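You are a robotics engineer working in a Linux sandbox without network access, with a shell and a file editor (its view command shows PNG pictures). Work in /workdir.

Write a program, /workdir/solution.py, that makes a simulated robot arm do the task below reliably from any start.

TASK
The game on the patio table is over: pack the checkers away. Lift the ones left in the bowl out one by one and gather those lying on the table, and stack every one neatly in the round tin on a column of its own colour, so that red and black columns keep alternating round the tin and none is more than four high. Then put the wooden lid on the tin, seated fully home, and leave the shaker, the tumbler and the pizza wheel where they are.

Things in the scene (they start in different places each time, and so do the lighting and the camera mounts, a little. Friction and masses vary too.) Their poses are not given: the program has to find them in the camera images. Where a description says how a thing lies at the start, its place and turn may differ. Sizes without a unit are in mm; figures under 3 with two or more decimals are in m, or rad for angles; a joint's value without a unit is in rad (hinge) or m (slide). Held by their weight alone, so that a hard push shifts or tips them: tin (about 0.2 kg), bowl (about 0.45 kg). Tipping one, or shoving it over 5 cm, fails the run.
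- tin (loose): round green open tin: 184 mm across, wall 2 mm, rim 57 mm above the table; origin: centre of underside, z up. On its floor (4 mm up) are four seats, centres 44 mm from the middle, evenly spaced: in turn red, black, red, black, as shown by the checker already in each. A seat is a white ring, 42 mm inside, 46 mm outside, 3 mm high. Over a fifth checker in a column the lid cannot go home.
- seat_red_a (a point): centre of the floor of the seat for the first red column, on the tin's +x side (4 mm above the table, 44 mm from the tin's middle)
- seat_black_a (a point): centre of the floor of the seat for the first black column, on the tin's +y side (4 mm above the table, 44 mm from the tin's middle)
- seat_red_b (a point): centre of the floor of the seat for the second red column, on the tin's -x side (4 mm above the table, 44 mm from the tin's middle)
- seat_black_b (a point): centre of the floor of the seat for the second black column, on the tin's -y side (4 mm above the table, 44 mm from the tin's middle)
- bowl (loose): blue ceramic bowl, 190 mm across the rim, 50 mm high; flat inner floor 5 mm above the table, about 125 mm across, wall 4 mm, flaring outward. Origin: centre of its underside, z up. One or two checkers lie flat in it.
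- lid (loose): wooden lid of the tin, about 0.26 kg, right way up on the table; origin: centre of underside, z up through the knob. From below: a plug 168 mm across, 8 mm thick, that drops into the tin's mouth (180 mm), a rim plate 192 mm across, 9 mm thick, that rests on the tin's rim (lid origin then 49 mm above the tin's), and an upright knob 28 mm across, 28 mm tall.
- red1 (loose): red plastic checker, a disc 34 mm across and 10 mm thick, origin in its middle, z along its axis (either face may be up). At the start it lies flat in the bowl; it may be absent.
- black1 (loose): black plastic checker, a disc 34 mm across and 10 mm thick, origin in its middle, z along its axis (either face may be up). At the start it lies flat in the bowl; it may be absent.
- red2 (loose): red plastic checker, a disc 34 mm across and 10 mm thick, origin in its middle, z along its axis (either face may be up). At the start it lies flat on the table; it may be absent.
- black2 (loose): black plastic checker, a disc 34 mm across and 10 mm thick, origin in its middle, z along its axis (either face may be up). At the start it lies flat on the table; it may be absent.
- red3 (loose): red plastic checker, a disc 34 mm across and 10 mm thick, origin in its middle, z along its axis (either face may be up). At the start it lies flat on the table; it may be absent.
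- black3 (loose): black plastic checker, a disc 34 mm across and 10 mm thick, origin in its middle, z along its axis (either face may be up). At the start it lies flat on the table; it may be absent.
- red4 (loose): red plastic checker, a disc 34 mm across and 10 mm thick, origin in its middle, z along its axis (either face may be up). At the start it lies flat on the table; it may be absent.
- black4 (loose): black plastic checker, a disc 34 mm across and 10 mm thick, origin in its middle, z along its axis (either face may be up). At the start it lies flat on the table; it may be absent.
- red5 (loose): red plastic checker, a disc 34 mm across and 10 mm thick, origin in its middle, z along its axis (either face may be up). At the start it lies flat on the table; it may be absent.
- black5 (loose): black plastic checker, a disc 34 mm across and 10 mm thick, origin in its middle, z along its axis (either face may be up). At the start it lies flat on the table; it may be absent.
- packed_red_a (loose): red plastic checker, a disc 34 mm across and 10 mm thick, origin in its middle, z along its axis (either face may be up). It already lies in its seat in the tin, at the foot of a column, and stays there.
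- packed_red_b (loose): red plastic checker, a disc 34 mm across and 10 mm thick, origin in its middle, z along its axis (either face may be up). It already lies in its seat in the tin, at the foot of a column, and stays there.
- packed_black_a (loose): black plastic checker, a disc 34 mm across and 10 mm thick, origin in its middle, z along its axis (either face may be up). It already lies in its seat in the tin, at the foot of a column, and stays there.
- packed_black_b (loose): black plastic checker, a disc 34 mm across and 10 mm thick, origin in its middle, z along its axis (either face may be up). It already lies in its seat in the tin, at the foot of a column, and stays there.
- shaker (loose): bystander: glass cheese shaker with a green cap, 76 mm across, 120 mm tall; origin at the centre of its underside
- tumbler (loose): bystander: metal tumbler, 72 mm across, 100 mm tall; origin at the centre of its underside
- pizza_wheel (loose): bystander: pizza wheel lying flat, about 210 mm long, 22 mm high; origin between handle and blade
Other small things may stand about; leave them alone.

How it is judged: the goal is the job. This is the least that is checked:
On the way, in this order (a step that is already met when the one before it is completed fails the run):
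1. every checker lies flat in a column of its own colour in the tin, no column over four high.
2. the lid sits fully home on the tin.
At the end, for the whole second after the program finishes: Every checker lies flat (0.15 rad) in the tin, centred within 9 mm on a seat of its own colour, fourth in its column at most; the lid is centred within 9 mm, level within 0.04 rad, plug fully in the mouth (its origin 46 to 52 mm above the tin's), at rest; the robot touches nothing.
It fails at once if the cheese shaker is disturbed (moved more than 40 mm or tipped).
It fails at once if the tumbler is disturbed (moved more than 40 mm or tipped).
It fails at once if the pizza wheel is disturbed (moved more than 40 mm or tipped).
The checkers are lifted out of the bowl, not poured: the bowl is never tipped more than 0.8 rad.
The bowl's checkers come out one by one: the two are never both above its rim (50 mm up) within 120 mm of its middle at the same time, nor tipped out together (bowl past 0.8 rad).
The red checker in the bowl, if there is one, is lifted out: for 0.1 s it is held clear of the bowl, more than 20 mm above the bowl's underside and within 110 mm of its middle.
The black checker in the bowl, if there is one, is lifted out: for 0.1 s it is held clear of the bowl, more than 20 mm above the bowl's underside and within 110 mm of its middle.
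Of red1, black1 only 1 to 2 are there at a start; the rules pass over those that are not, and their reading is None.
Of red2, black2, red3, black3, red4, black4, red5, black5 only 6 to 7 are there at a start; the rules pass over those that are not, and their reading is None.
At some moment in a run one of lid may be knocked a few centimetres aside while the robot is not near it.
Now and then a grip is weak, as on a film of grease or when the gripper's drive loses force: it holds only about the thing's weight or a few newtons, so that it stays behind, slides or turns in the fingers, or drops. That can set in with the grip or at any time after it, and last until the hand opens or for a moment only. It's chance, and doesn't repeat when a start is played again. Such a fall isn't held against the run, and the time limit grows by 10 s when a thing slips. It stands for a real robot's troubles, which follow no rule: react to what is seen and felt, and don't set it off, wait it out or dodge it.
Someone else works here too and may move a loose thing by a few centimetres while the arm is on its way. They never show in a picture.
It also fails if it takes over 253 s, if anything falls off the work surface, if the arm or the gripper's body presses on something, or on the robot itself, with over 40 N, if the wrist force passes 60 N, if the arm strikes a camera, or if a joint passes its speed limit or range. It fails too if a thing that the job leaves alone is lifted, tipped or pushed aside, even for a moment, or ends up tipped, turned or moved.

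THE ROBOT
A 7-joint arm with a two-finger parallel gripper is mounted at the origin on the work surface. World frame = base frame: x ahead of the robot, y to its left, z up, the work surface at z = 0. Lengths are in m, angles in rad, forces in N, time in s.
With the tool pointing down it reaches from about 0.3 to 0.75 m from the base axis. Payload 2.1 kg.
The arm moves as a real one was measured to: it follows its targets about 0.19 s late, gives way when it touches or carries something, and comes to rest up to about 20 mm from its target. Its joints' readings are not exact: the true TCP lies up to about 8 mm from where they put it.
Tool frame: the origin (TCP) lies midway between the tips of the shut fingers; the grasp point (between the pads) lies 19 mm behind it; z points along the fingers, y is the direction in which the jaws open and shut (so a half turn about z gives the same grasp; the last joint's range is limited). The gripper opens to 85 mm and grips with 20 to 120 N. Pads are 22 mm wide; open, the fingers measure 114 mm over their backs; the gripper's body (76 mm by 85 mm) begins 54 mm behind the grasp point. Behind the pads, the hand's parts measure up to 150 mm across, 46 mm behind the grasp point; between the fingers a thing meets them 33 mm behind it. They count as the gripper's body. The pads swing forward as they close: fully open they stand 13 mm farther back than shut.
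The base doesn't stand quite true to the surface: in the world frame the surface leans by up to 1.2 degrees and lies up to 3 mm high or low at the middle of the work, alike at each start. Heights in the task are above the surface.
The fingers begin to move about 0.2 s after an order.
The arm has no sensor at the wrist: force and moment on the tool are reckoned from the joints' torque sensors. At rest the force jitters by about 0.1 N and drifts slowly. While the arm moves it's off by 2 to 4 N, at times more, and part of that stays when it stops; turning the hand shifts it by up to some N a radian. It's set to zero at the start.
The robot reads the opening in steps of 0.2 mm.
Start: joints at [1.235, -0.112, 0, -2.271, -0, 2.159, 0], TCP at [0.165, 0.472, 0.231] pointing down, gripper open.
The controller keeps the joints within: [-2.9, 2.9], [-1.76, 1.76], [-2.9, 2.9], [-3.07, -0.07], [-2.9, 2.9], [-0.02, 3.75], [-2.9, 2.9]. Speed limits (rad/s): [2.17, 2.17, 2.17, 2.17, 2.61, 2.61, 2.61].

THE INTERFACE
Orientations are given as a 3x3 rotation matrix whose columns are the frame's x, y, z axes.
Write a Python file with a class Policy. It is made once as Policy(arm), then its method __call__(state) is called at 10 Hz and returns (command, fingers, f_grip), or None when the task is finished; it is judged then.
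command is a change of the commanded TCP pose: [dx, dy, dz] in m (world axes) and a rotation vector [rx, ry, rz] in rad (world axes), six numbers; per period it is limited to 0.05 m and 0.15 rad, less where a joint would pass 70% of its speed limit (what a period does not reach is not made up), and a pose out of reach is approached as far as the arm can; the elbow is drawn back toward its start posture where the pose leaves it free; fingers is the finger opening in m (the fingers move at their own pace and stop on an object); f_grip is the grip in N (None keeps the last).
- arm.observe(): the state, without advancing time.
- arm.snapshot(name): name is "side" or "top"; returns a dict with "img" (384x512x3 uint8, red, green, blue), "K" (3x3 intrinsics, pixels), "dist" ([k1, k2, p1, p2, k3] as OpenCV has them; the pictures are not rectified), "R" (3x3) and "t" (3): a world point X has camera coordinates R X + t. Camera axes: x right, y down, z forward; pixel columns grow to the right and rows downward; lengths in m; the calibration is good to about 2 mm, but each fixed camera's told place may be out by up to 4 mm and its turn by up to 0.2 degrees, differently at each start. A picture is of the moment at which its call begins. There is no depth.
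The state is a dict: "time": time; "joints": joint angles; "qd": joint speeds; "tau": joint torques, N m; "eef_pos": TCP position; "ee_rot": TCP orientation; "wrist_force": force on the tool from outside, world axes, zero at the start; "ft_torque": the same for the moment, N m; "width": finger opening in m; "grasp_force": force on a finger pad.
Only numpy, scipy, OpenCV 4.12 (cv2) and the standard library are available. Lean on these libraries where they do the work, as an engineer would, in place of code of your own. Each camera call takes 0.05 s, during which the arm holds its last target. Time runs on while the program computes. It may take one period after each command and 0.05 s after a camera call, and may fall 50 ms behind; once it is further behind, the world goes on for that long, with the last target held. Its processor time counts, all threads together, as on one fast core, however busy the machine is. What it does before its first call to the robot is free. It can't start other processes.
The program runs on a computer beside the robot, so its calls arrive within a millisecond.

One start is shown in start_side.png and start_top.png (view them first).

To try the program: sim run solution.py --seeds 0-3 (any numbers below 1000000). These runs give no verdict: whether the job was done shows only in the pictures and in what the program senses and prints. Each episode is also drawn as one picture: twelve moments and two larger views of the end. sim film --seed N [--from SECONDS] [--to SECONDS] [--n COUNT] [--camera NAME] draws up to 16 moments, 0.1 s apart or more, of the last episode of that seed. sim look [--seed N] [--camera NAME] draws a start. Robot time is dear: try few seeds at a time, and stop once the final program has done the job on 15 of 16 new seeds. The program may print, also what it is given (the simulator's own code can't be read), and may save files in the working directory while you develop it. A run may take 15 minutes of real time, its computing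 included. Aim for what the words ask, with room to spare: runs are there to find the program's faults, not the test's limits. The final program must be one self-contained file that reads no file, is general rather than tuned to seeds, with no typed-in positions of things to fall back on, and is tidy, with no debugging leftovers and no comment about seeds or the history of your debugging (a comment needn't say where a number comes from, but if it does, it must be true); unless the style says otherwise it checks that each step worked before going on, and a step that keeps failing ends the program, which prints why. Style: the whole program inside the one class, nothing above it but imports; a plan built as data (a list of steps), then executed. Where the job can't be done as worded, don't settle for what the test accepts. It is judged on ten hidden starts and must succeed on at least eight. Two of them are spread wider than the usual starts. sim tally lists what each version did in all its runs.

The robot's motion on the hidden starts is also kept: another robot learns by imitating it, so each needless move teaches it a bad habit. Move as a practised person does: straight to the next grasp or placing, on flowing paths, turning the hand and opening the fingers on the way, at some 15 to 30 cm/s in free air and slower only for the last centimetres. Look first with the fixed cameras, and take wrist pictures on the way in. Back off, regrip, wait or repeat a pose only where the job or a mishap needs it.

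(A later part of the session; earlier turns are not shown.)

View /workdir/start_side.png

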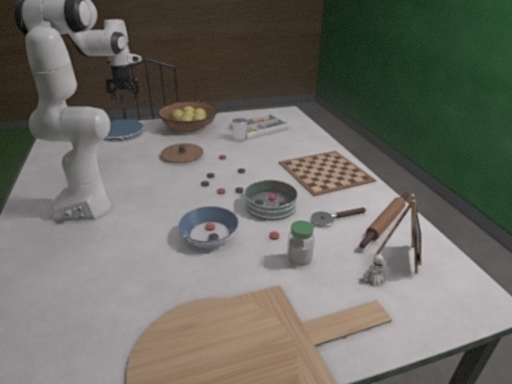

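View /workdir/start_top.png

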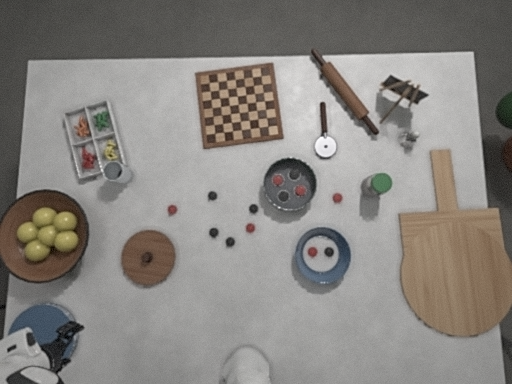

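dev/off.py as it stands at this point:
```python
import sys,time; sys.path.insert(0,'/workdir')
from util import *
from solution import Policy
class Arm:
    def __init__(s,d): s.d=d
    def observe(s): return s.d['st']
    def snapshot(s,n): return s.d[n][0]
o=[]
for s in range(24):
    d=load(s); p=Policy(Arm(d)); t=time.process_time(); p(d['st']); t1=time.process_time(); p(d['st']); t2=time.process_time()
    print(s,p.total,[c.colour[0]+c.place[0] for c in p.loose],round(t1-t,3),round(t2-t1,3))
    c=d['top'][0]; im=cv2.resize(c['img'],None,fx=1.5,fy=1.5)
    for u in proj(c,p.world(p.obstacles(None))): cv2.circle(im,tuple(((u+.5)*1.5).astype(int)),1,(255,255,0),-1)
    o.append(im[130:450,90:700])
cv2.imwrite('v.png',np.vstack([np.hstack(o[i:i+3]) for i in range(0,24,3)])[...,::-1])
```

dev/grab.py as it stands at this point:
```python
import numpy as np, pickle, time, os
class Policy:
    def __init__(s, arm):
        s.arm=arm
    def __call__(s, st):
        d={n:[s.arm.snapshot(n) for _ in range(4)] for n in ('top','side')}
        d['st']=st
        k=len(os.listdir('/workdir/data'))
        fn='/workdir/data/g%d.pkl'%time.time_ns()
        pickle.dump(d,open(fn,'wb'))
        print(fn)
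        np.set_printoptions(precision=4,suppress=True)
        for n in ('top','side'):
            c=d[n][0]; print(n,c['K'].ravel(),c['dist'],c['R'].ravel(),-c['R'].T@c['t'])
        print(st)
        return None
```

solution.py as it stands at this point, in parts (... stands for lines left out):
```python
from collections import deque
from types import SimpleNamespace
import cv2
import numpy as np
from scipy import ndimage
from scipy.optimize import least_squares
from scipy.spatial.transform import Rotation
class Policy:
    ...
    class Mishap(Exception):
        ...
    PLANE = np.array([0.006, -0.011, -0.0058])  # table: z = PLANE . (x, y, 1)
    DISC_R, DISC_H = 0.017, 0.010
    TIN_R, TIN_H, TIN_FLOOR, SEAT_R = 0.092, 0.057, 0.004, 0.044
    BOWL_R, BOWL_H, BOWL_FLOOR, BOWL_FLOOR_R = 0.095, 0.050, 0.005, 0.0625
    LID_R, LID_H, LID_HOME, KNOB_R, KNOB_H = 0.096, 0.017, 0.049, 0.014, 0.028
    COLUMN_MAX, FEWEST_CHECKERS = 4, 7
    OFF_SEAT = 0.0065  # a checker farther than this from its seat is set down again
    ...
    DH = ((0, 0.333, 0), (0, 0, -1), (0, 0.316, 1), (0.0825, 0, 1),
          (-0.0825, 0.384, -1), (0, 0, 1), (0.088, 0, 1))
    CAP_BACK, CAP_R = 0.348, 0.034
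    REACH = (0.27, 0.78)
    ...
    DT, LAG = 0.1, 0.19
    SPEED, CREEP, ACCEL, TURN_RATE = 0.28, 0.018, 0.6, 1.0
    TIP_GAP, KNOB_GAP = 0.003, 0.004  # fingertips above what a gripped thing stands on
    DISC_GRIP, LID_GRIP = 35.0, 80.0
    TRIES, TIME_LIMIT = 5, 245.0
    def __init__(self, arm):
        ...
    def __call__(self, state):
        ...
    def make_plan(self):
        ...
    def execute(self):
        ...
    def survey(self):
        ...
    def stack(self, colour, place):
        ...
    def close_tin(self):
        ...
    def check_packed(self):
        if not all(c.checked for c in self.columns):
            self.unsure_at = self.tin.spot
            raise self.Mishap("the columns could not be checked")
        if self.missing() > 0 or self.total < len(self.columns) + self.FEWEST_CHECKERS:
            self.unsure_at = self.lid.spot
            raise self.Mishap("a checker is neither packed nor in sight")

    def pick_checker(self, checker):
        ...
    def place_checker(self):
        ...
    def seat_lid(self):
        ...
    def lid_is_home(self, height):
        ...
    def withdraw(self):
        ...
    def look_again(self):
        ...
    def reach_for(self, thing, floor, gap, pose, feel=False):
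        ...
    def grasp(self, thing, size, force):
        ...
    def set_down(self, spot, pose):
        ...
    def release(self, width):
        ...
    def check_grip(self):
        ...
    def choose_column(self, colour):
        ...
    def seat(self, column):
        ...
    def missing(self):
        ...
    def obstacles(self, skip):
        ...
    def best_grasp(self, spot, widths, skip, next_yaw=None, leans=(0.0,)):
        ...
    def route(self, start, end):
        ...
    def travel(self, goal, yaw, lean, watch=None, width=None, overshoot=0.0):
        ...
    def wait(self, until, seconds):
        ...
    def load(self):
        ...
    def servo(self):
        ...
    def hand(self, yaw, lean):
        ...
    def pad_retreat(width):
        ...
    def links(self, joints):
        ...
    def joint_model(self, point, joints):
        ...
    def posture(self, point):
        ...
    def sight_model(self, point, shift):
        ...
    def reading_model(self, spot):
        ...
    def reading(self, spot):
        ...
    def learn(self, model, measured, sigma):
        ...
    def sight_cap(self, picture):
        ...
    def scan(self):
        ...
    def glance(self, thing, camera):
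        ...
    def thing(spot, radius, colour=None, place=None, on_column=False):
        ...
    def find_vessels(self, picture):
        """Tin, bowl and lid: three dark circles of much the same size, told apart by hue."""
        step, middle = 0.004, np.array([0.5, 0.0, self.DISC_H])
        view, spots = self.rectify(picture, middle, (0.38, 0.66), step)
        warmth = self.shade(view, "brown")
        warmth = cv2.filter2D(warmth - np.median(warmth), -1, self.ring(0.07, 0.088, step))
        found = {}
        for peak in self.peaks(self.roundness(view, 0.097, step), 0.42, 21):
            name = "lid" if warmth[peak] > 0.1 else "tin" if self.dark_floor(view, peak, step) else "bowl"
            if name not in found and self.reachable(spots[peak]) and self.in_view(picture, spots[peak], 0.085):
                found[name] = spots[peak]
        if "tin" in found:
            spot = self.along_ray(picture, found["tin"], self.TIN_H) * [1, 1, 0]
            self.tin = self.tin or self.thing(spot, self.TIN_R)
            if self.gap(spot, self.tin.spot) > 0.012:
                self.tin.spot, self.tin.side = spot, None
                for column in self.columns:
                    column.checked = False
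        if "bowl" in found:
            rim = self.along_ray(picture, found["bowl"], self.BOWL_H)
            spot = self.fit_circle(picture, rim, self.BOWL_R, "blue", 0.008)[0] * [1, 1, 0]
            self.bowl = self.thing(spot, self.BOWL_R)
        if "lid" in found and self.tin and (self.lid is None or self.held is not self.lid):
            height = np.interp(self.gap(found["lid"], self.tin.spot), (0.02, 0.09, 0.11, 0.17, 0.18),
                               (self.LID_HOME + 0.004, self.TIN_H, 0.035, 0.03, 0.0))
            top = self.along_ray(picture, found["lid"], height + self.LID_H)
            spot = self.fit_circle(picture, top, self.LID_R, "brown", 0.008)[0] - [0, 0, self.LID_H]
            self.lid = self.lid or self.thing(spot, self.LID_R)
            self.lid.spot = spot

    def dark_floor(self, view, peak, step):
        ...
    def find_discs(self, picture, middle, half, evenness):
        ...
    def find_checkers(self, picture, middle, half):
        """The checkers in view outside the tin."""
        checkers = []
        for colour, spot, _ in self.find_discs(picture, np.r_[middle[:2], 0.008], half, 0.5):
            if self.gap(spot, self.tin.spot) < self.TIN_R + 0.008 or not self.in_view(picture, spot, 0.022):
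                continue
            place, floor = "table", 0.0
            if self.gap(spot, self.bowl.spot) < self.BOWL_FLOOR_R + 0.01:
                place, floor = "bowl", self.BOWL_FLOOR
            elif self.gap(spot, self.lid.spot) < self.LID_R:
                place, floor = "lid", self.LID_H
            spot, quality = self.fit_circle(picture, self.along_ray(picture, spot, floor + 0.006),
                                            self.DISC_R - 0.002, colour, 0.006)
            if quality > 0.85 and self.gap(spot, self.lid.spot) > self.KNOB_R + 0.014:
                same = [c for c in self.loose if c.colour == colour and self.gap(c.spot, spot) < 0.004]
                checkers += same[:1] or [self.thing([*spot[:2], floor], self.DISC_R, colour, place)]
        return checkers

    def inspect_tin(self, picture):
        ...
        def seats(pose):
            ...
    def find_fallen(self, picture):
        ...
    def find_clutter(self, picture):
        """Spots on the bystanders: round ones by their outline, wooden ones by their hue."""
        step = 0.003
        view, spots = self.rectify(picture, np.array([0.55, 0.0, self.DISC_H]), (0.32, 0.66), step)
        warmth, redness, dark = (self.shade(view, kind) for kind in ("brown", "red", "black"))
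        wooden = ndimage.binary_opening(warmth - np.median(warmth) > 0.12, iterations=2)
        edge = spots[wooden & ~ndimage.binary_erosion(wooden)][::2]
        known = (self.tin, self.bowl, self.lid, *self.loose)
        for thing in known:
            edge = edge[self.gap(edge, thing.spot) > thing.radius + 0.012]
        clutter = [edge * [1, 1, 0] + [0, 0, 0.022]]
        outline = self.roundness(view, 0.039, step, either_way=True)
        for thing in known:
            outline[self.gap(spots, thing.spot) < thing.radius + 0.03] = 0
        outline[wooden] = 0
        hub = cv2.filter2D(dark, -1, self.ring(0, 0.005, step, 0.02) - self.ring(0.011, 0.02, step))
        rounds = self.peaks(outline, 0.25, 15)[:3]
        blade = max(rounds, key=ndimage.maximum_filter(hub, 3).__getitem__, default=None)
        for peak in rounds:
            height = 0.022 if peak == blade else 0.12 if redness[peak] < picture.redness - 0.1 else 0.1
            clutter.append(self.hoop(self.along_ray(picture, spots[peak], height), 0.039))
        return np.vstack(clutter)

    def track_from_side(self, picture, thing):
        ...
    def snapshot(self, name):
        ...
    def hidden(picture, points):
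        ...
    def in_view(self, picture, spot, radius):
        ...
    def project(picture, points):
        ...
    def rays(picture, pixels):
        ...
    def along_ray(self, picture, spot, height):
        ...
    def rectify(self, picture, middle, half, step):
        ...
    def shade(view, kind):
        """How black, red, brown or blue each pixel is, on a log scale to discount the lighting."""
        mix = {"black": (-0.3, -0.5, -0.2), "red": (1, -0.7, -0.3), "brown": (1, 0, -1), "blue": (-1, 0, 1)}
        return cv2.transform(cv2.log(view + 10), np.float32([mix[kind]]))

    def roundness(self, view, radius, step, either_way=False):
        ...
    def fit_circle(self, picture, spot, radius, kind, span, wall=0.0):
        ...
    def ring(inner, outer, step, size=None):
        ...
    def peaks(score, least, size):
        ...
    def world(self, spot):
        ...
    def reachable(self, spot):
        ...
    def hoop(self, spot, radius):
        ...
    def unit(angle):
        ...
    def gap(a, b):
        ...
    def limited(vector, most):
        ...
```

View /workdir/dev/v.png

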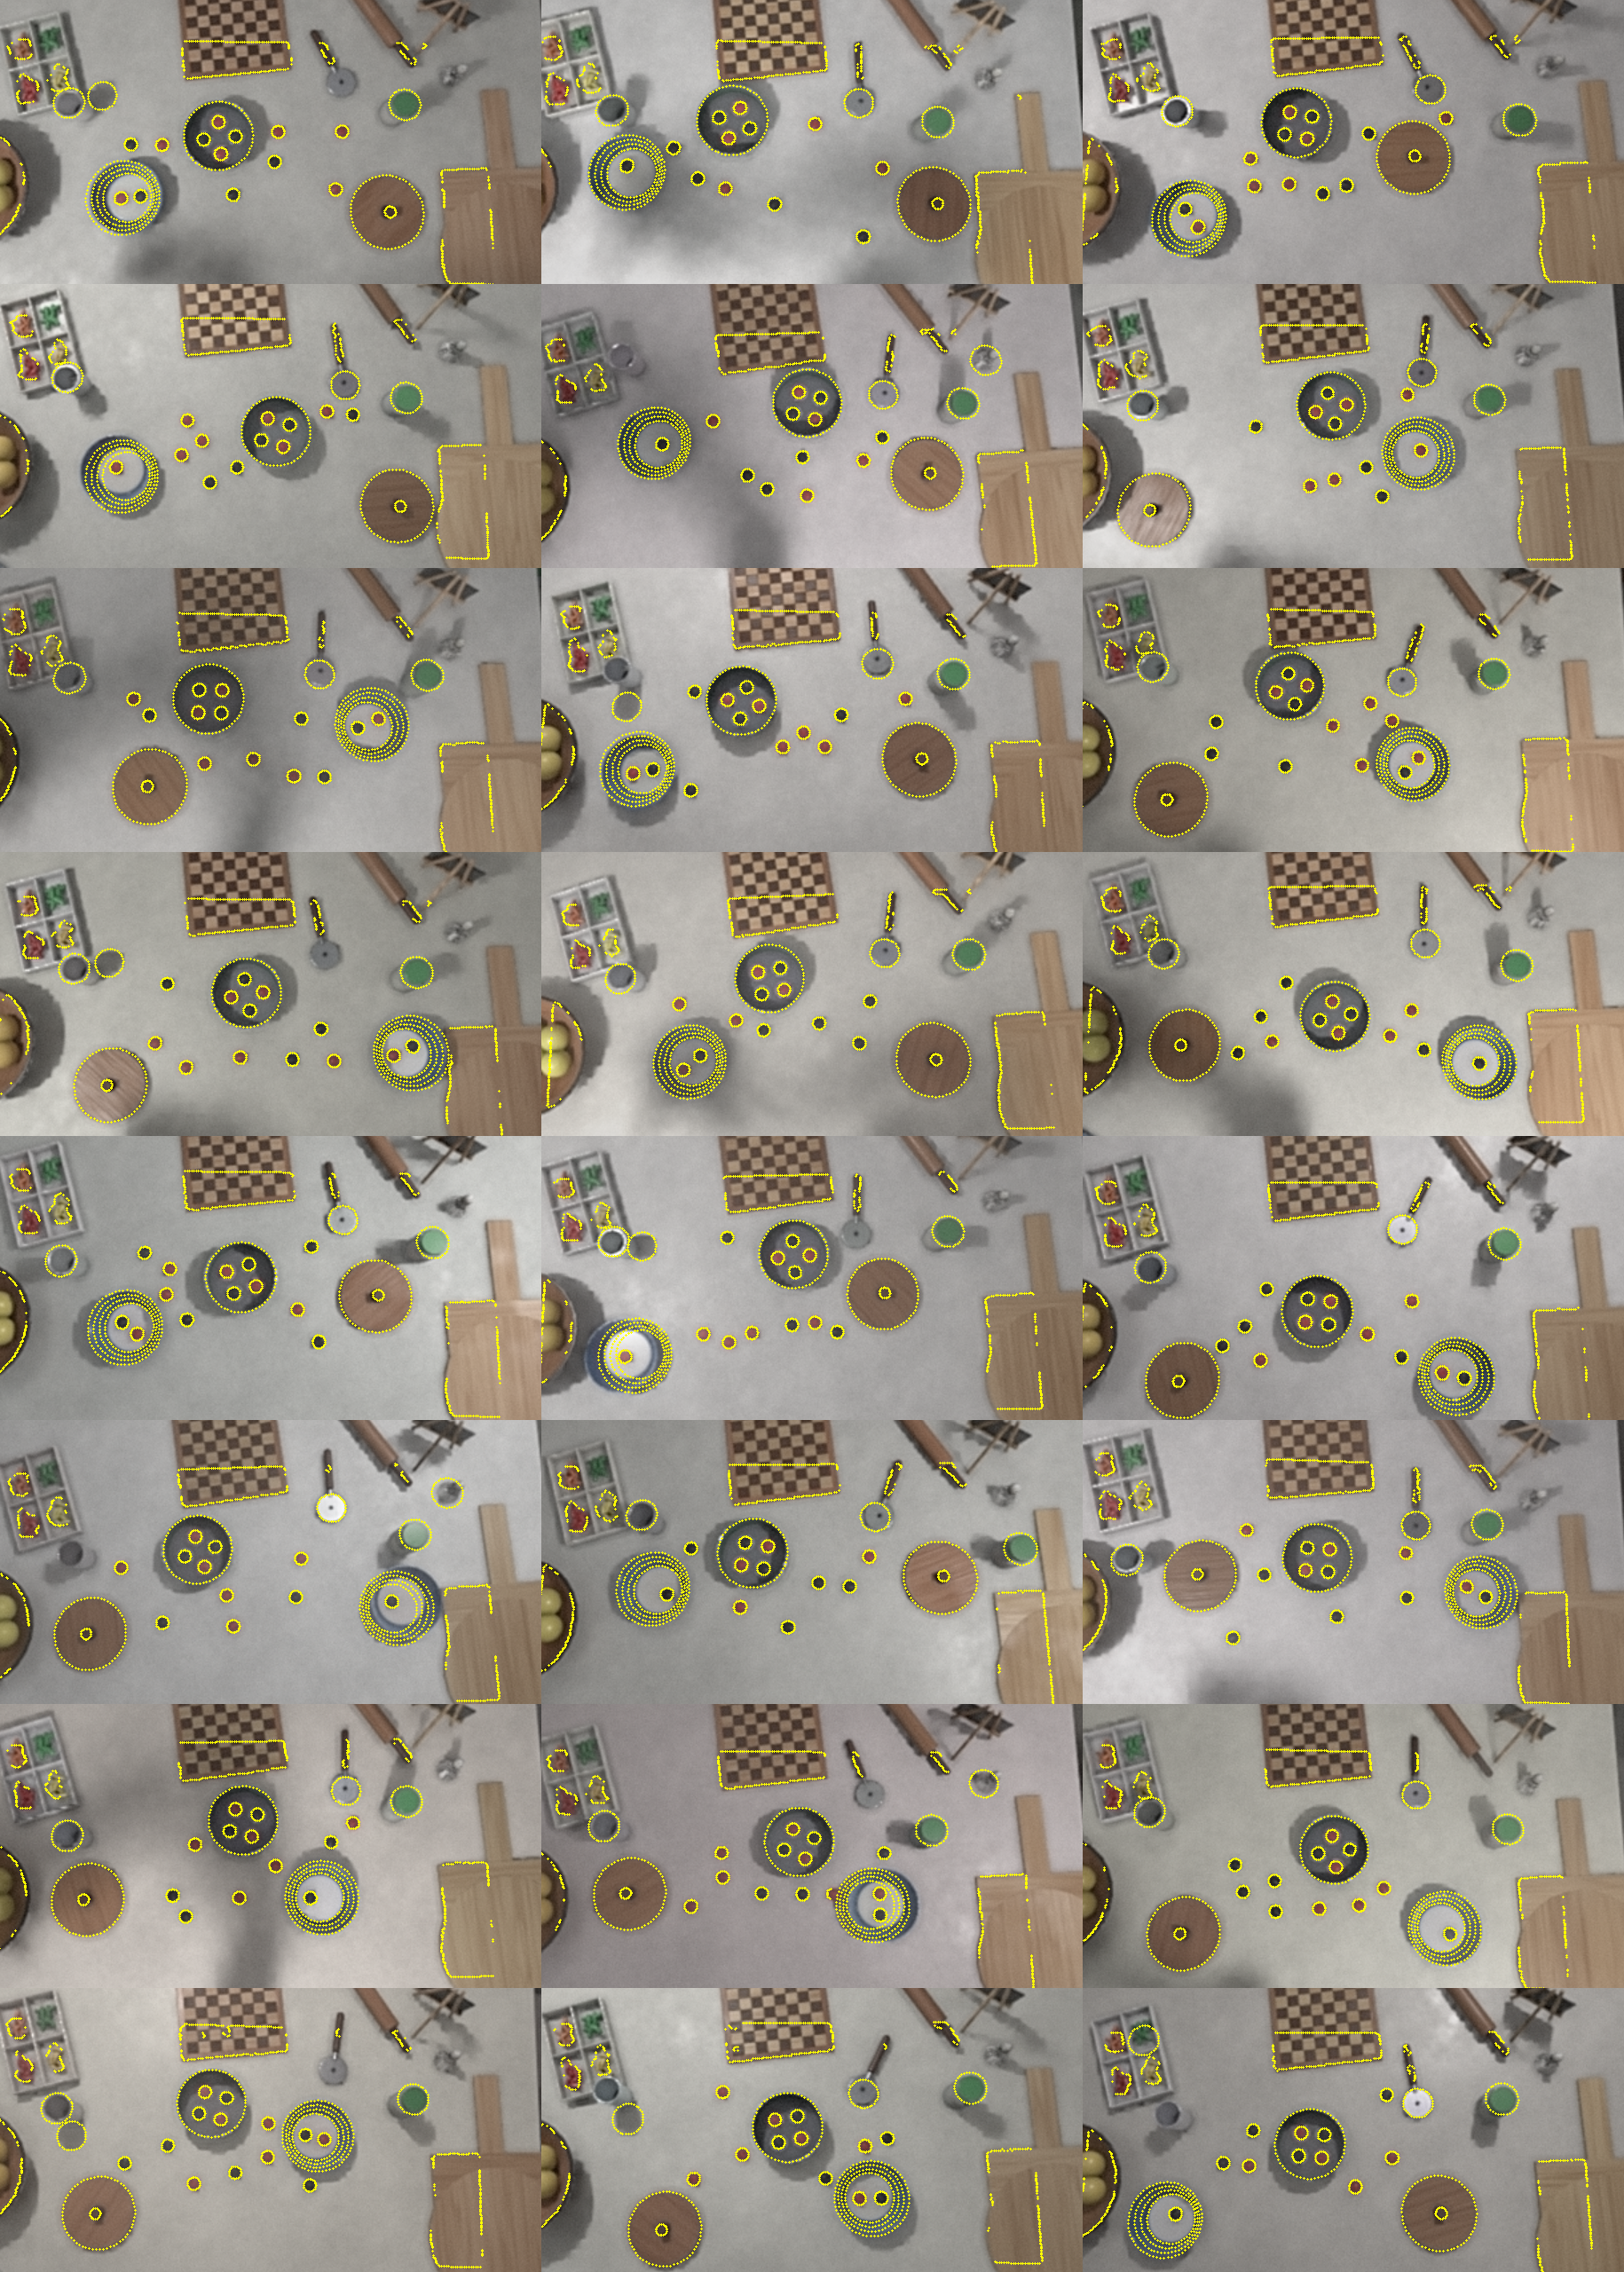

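```bash
cd /workdir; cat > dev/ed.py <<'E'
def rep(*pairs):
    s=open('/workdir/solution.py').read()
    for a,b in zip(pairs[::2],pairs[1::2]):
        assert s.count(a)==1,(s.count(a),a)
        s=s.replace(a,b)
    open('/workdir/solution.py','w').write(s)
def method(name,new):
    import re
    s=open('/workdir/solution.py').read()
    i=s.index('    def %s('%name); m=re.search(r'\n    (def |@|# ---)',s[i:])
    open('/workdir/solution.py','w').write(s[:i]+(new.strip('\n')+'\n' if new else '')+s[i+m.start()+(0 if new else 1):])
E
cd dev; python3 - <<'E'
from ed import *
rep('''            rim = self.along_ray(picture, found["bowl"], self.BOWL_H)
            spot = self.fit_circle(picture, rim, self.BOWL_R, "blue", 0.008)[0] * [1, 1, 0]
            self.bowl = self.thing(spot, self.BOWL_R)
''','''            floor = self.roundness(255 - view.clip(0, 255), self.BOWL_FLOOR_R, step)
            floor[self.gap(spots, found["bowl"]) > 0.04] = 0
            spot = np.r_[spots.reshape(-1, 3)[floor.argmax(), :2], self.BOWL_FLOOR]
            spot, _ = self.fit_circle(picture, spot, self.BOWL_FLOOR_R, "white", 0.007)
            self.bowl = self.thing(spot * [1, 1, 0], self.BOWL_R)
''','"blue": (-1, 0, 1)','"white": (1, 0, 0)','brown or blue each','brown or white each',
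'''            if quality > 0.85 and self.gap(spot, self.lid.spot) > self.KNOB_R + 0.014:''',
'''            if quality > (0.5 if colour == "red" else 0.75) and self.gap(spot, self.lid.spot) > 0.033:''',
'''        rounds = self.peaks(outline, 0.25, 15)[:3]
        blade = max(rounds, key=ndimage.maximum_filter(hub, 3).__getitem__, default=None)
        for peak in rounds:
            height = 0.022 if peak == blade else 0.12 if redness[peak] < picture.redness - 0.1 else 0.1
''','''        blade = spots.reshape(-1, 3)[(hub.clip(0) * ndimage.maximum_filter(outline, 3).clip(0) ** 2).argmax()]
        clutter.append(self.hoop(np.r_[blade[:2], 0.022], 0.041))
        outline[self.gap(spots, blade) < 0.07] = 0
        for peak in self.peaks(outline, 0.25, 15)[:3]:  # shaker and tumbler, and a spare for a shadow
            height = 0.12 if redness[peak] < picture.redness - 0.1 else 0.1
''','cv2.log(view + 10)','cv2.log(view + 10)',
'self.missing() > 0 or self.total < len(self.columns) + self.FEWEST_CHECKERS','self.missing() > 0 or sum(c.count - 1 for c in self.columns) < self.FEWEST_CHECKERS')
E
OPENBLAS_NUM_THREADS=1 python3 off.py | cut -d' ' -f1,2 | tr '\n' ';'
cat > wrap.py <<'E'

import pickle,time as _t
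Base=Policy
np.set_printoptions(precision=1,suppress=True,linewidth=200)
class Policy(Base):
    def __init__(s,arm):
        super().__init__(arm); s.L=[]; s.P=[]; s.E=[]; s.nplace=0
    def say(s,*a): s.E.append('%.1f '%s.state['time']+' '.join(str(x) for x in a))
    def snapshot(s,n):
        p=super().snapshot(n); s.P.append(dict(vars(p),name=n,held=s.held is not None,tin=None if s.tin is None else np.r_[s.tin.spot[:2],s.tin.turn],counts=[c.count for c in s.columns])); return p
    def learn(s,m,z,sig):
        if len(m)==1: s.say('touch innov',(z-m@s.errors)*1e3)
        super().learn(m,z,sig)
    def best_grasp(s,*a,**k):
        r=super().best_grasp(*a,**k); s.say('pose',a[0]*1e3,'yaw %.2f lean %.1f w %.0f room %.1f'%(r.yaw,r.lean,r.width*1e3,r.room*1e3)); return r
    def grasp(s,t,*a):
        s.say('close',t.colour,t.place,(s.state['eef_pos']-s.reading(t.spot))*1e3)
        yield from super().grasp(t,*a); s.say('held',t.in_hand*1e3,round(s.state['width']*1e3,1),round(s.state['grasp_force'],1))
    def set_down(s,spot,pose):
        s.nplace+=1
        e=yield from super().set_down(spot,pose)
        s.say('down early',e and round(e*1e3,1),'err',(s.state['eef_pos']+s.state['ee_rot']@s.held.in_hand-s.reading(spot()))[:2]*1e3,'corr',(s.reading(spot())-s.world(spot()))*1e3,'load',s.load()); return e
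    def inspect_tin(s,p):
        b=[c.checked for c in s.columns]; t=s.tin.spot.copy(); super().inspect_tin(p)
        if b!=[c.checked for c in s.columns]: s.say('COLS',*[(c.colour[0]+str(c.count)+('*' if b and not b[i] else '')+str(c.offset*1e3)) for i,c in enumerate(s.columns)])
        if s.gap(t,s.tin.spot)>0: s.say('TIN shift',(s.tin.spot-t)*1e3)
    def track_from_side(s,p,t):
        r=super().track_from_side(p,t)
        if r is not None and s.gap(r,t.spot)>.005: s.say('SIDE',t.colour,(r-t.spot)*1e3)
        return r
    def __call__(s,st):
        try: r=super().__call__(st)
        except Exception:
            import traceback; print(traceback.format_exc()); r=None
        s.L.append(dict(st,ref=s.ref.copy(),cmd=s.command.copy(),trim=s.trim.copy(),fingers=s.fingers))
        if r is None:
            s.snapshot('top'); s.snapshot('side')
            fn='/workdir/data/g%d.pkl'%_t.time_ns(); pickle.dump((s.L,s.P,s.E),open(fn,'wb')); print(fn)
        elif FAULT: r=s.fault(r)
        return r
    hit=None
    def fault(s,r):
        for i,(n,d,z) in enumerate(FAULT):
            if n==s.nplace and s.held is not None and s.gap(s.state['eef_pos'],s.tin.spot)<d and z[0]<s.state['eef_pos'][2]<z[1]:
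                FAULT[i]=(-1,d,z); s.hit=(s.state['time'],s.held.size); s.say('INJECT')
        if s.hit and s.state['time']<s.hit[0]+.25: return r[0],s.hit[1]+.005,r[2]
        return r
E
cat > go.py <<'E'
import sys,subprocess,re,os,pickle
open('/workdir/dev/logged.py','w').write(open('/workdir/solution.py').read()+'\nFAULT=%s\n'%os.environ.get('FAULT','[]')+open('/workdir/dev/wrap.py').read())
out=subprocess.run(['sim','run','dev/logged.py','--seeds',sys.argv[1]],cwd='/workdir',capture_output=True,text=True)
for l in (out.stdout+out.stderr).splitlines():
    m=re.match(r'seed (\d+)',l)
    if m: s=int(m[1])
    if '.pkl' in l:
        fn='/workdir/data/r%d.pkl'%s; os.rename(l.strip(),fn)
        for e in pickle.load(open(fn,'rb'))[2]:
            if re.search(sys.argv[2] if len(sys.argv)>2 else '.',e): print('      ',e)
    else: print(l)
E
time python3 go.py 0-1
```

View /workdir/dev/v.png

```text
0 13;1 12;2 13;3 12;4 12;5 11;6 13;7 13;8 13;9 13;10 12;11 12;12 13;13 12;14 13;15 11;16 11;17 12;18 12;19 13;20 12;21 13;22 12;23 11;seed 0: stopped at 6.92 s: the program took too long in real time, or broke the connection (6.92 s, 0.12 s of it while the program computed)
  peaks (forces smoothed over 0.04 s; joint_speed as a share of its limit): {'wrist_N': 8.1, 'joint_speed': 0.33}
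seed 1: ran (43.71 s, 0.21 s of it while the program computed)
  peaks (forces smoothed over 0.04 s; joint_speed as a share of its limit): {'wrist_N': 6.52, 'joint_speed': 0.42}; upsets: ['lid knocked at 35.9 s']
  printed:
    9.8 s, stack black bowl: the column is not where it was seen
    17.9 s, stack black bowl: the column is not where it was seen
    26.0 s, stack black bowl: the column is not where it was seen
    34.1 s, stack black bowl: the column is not where it was seen
    42.2 s, stack black bowl: the column is not where it was seen
    Stopping: this step failed 5 times.
       0.0 COLS r1[0. 0.] b1[0. 0.] r1[0. 0.] b1[0. 0.]
       0.0 TIN shift [4.6 0.1 0. ]
       0.3 pose [524.  395.5   8. ] yaw 0.57 lean 0.0 w 56 room 11.0
       3.9 touch innov [5.2]
       3.9 close black bowl [ 0.2  1.  -4.3]
       4.4 held [-3.9  0.  -0.6] 32.1 35.6
       4.4 pose [657.8 159.8  17. ] yaw 1.28 lean 0.0 w 46 room 8.5
       9.8 down early None err [0.9 0.1] corr [ 4.1 -0.7  5. ] load [-0.2  0.6  0.2  0.   0.   0. ]
       12.2 pose [657.8 159.8  17. ] yaw 1.28 lean 0.0 w 46 room 8.5
       17.9 down early None err [-0.5 -0.1] corr [ 4.  -0.5  4.9] load [ 0.1  0.6 -0.1  0.   0.   0. ]
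       20.3 pose [657.8 159.8  17. ] yaw 1.28 lean 0.0 w 46 room 8.5
       26.0 down early None err [-0.5 -0.1] corr [ 4.1 -0.5  4.8] load [ 0.2  0.1 -0.3 -0.   0.  -0. ]
       28.4 pose [657.8 159.8  17. ] yaw 1.28 lean 0.0 w 46 room 8.5
       34.1 down early None err [-0.5 -0.1] corr [ 4.2 -0.5  4.8] load [ 0.5 -0.4 -0.5 -0.   0.  -0.1]
       36.5 pose [657.8 159.8  17. ] yaw 1.28 lean 0.0 w 46 room 8.5
       42.2 down early None err [-0.5 -0.1] corr [ 4.1 -0.6  4.8] load [-0.1 -0.2 -0.  -0.   0.  -0. ]
seed 0 drawn, picture: /workdir/pics/film_29_0.png
seed 1 drawn, picture: /workdir/pics/film_29_1.png
2 run

real	19m6.821s
user	0m0.374s
sys	0m0.063s
```

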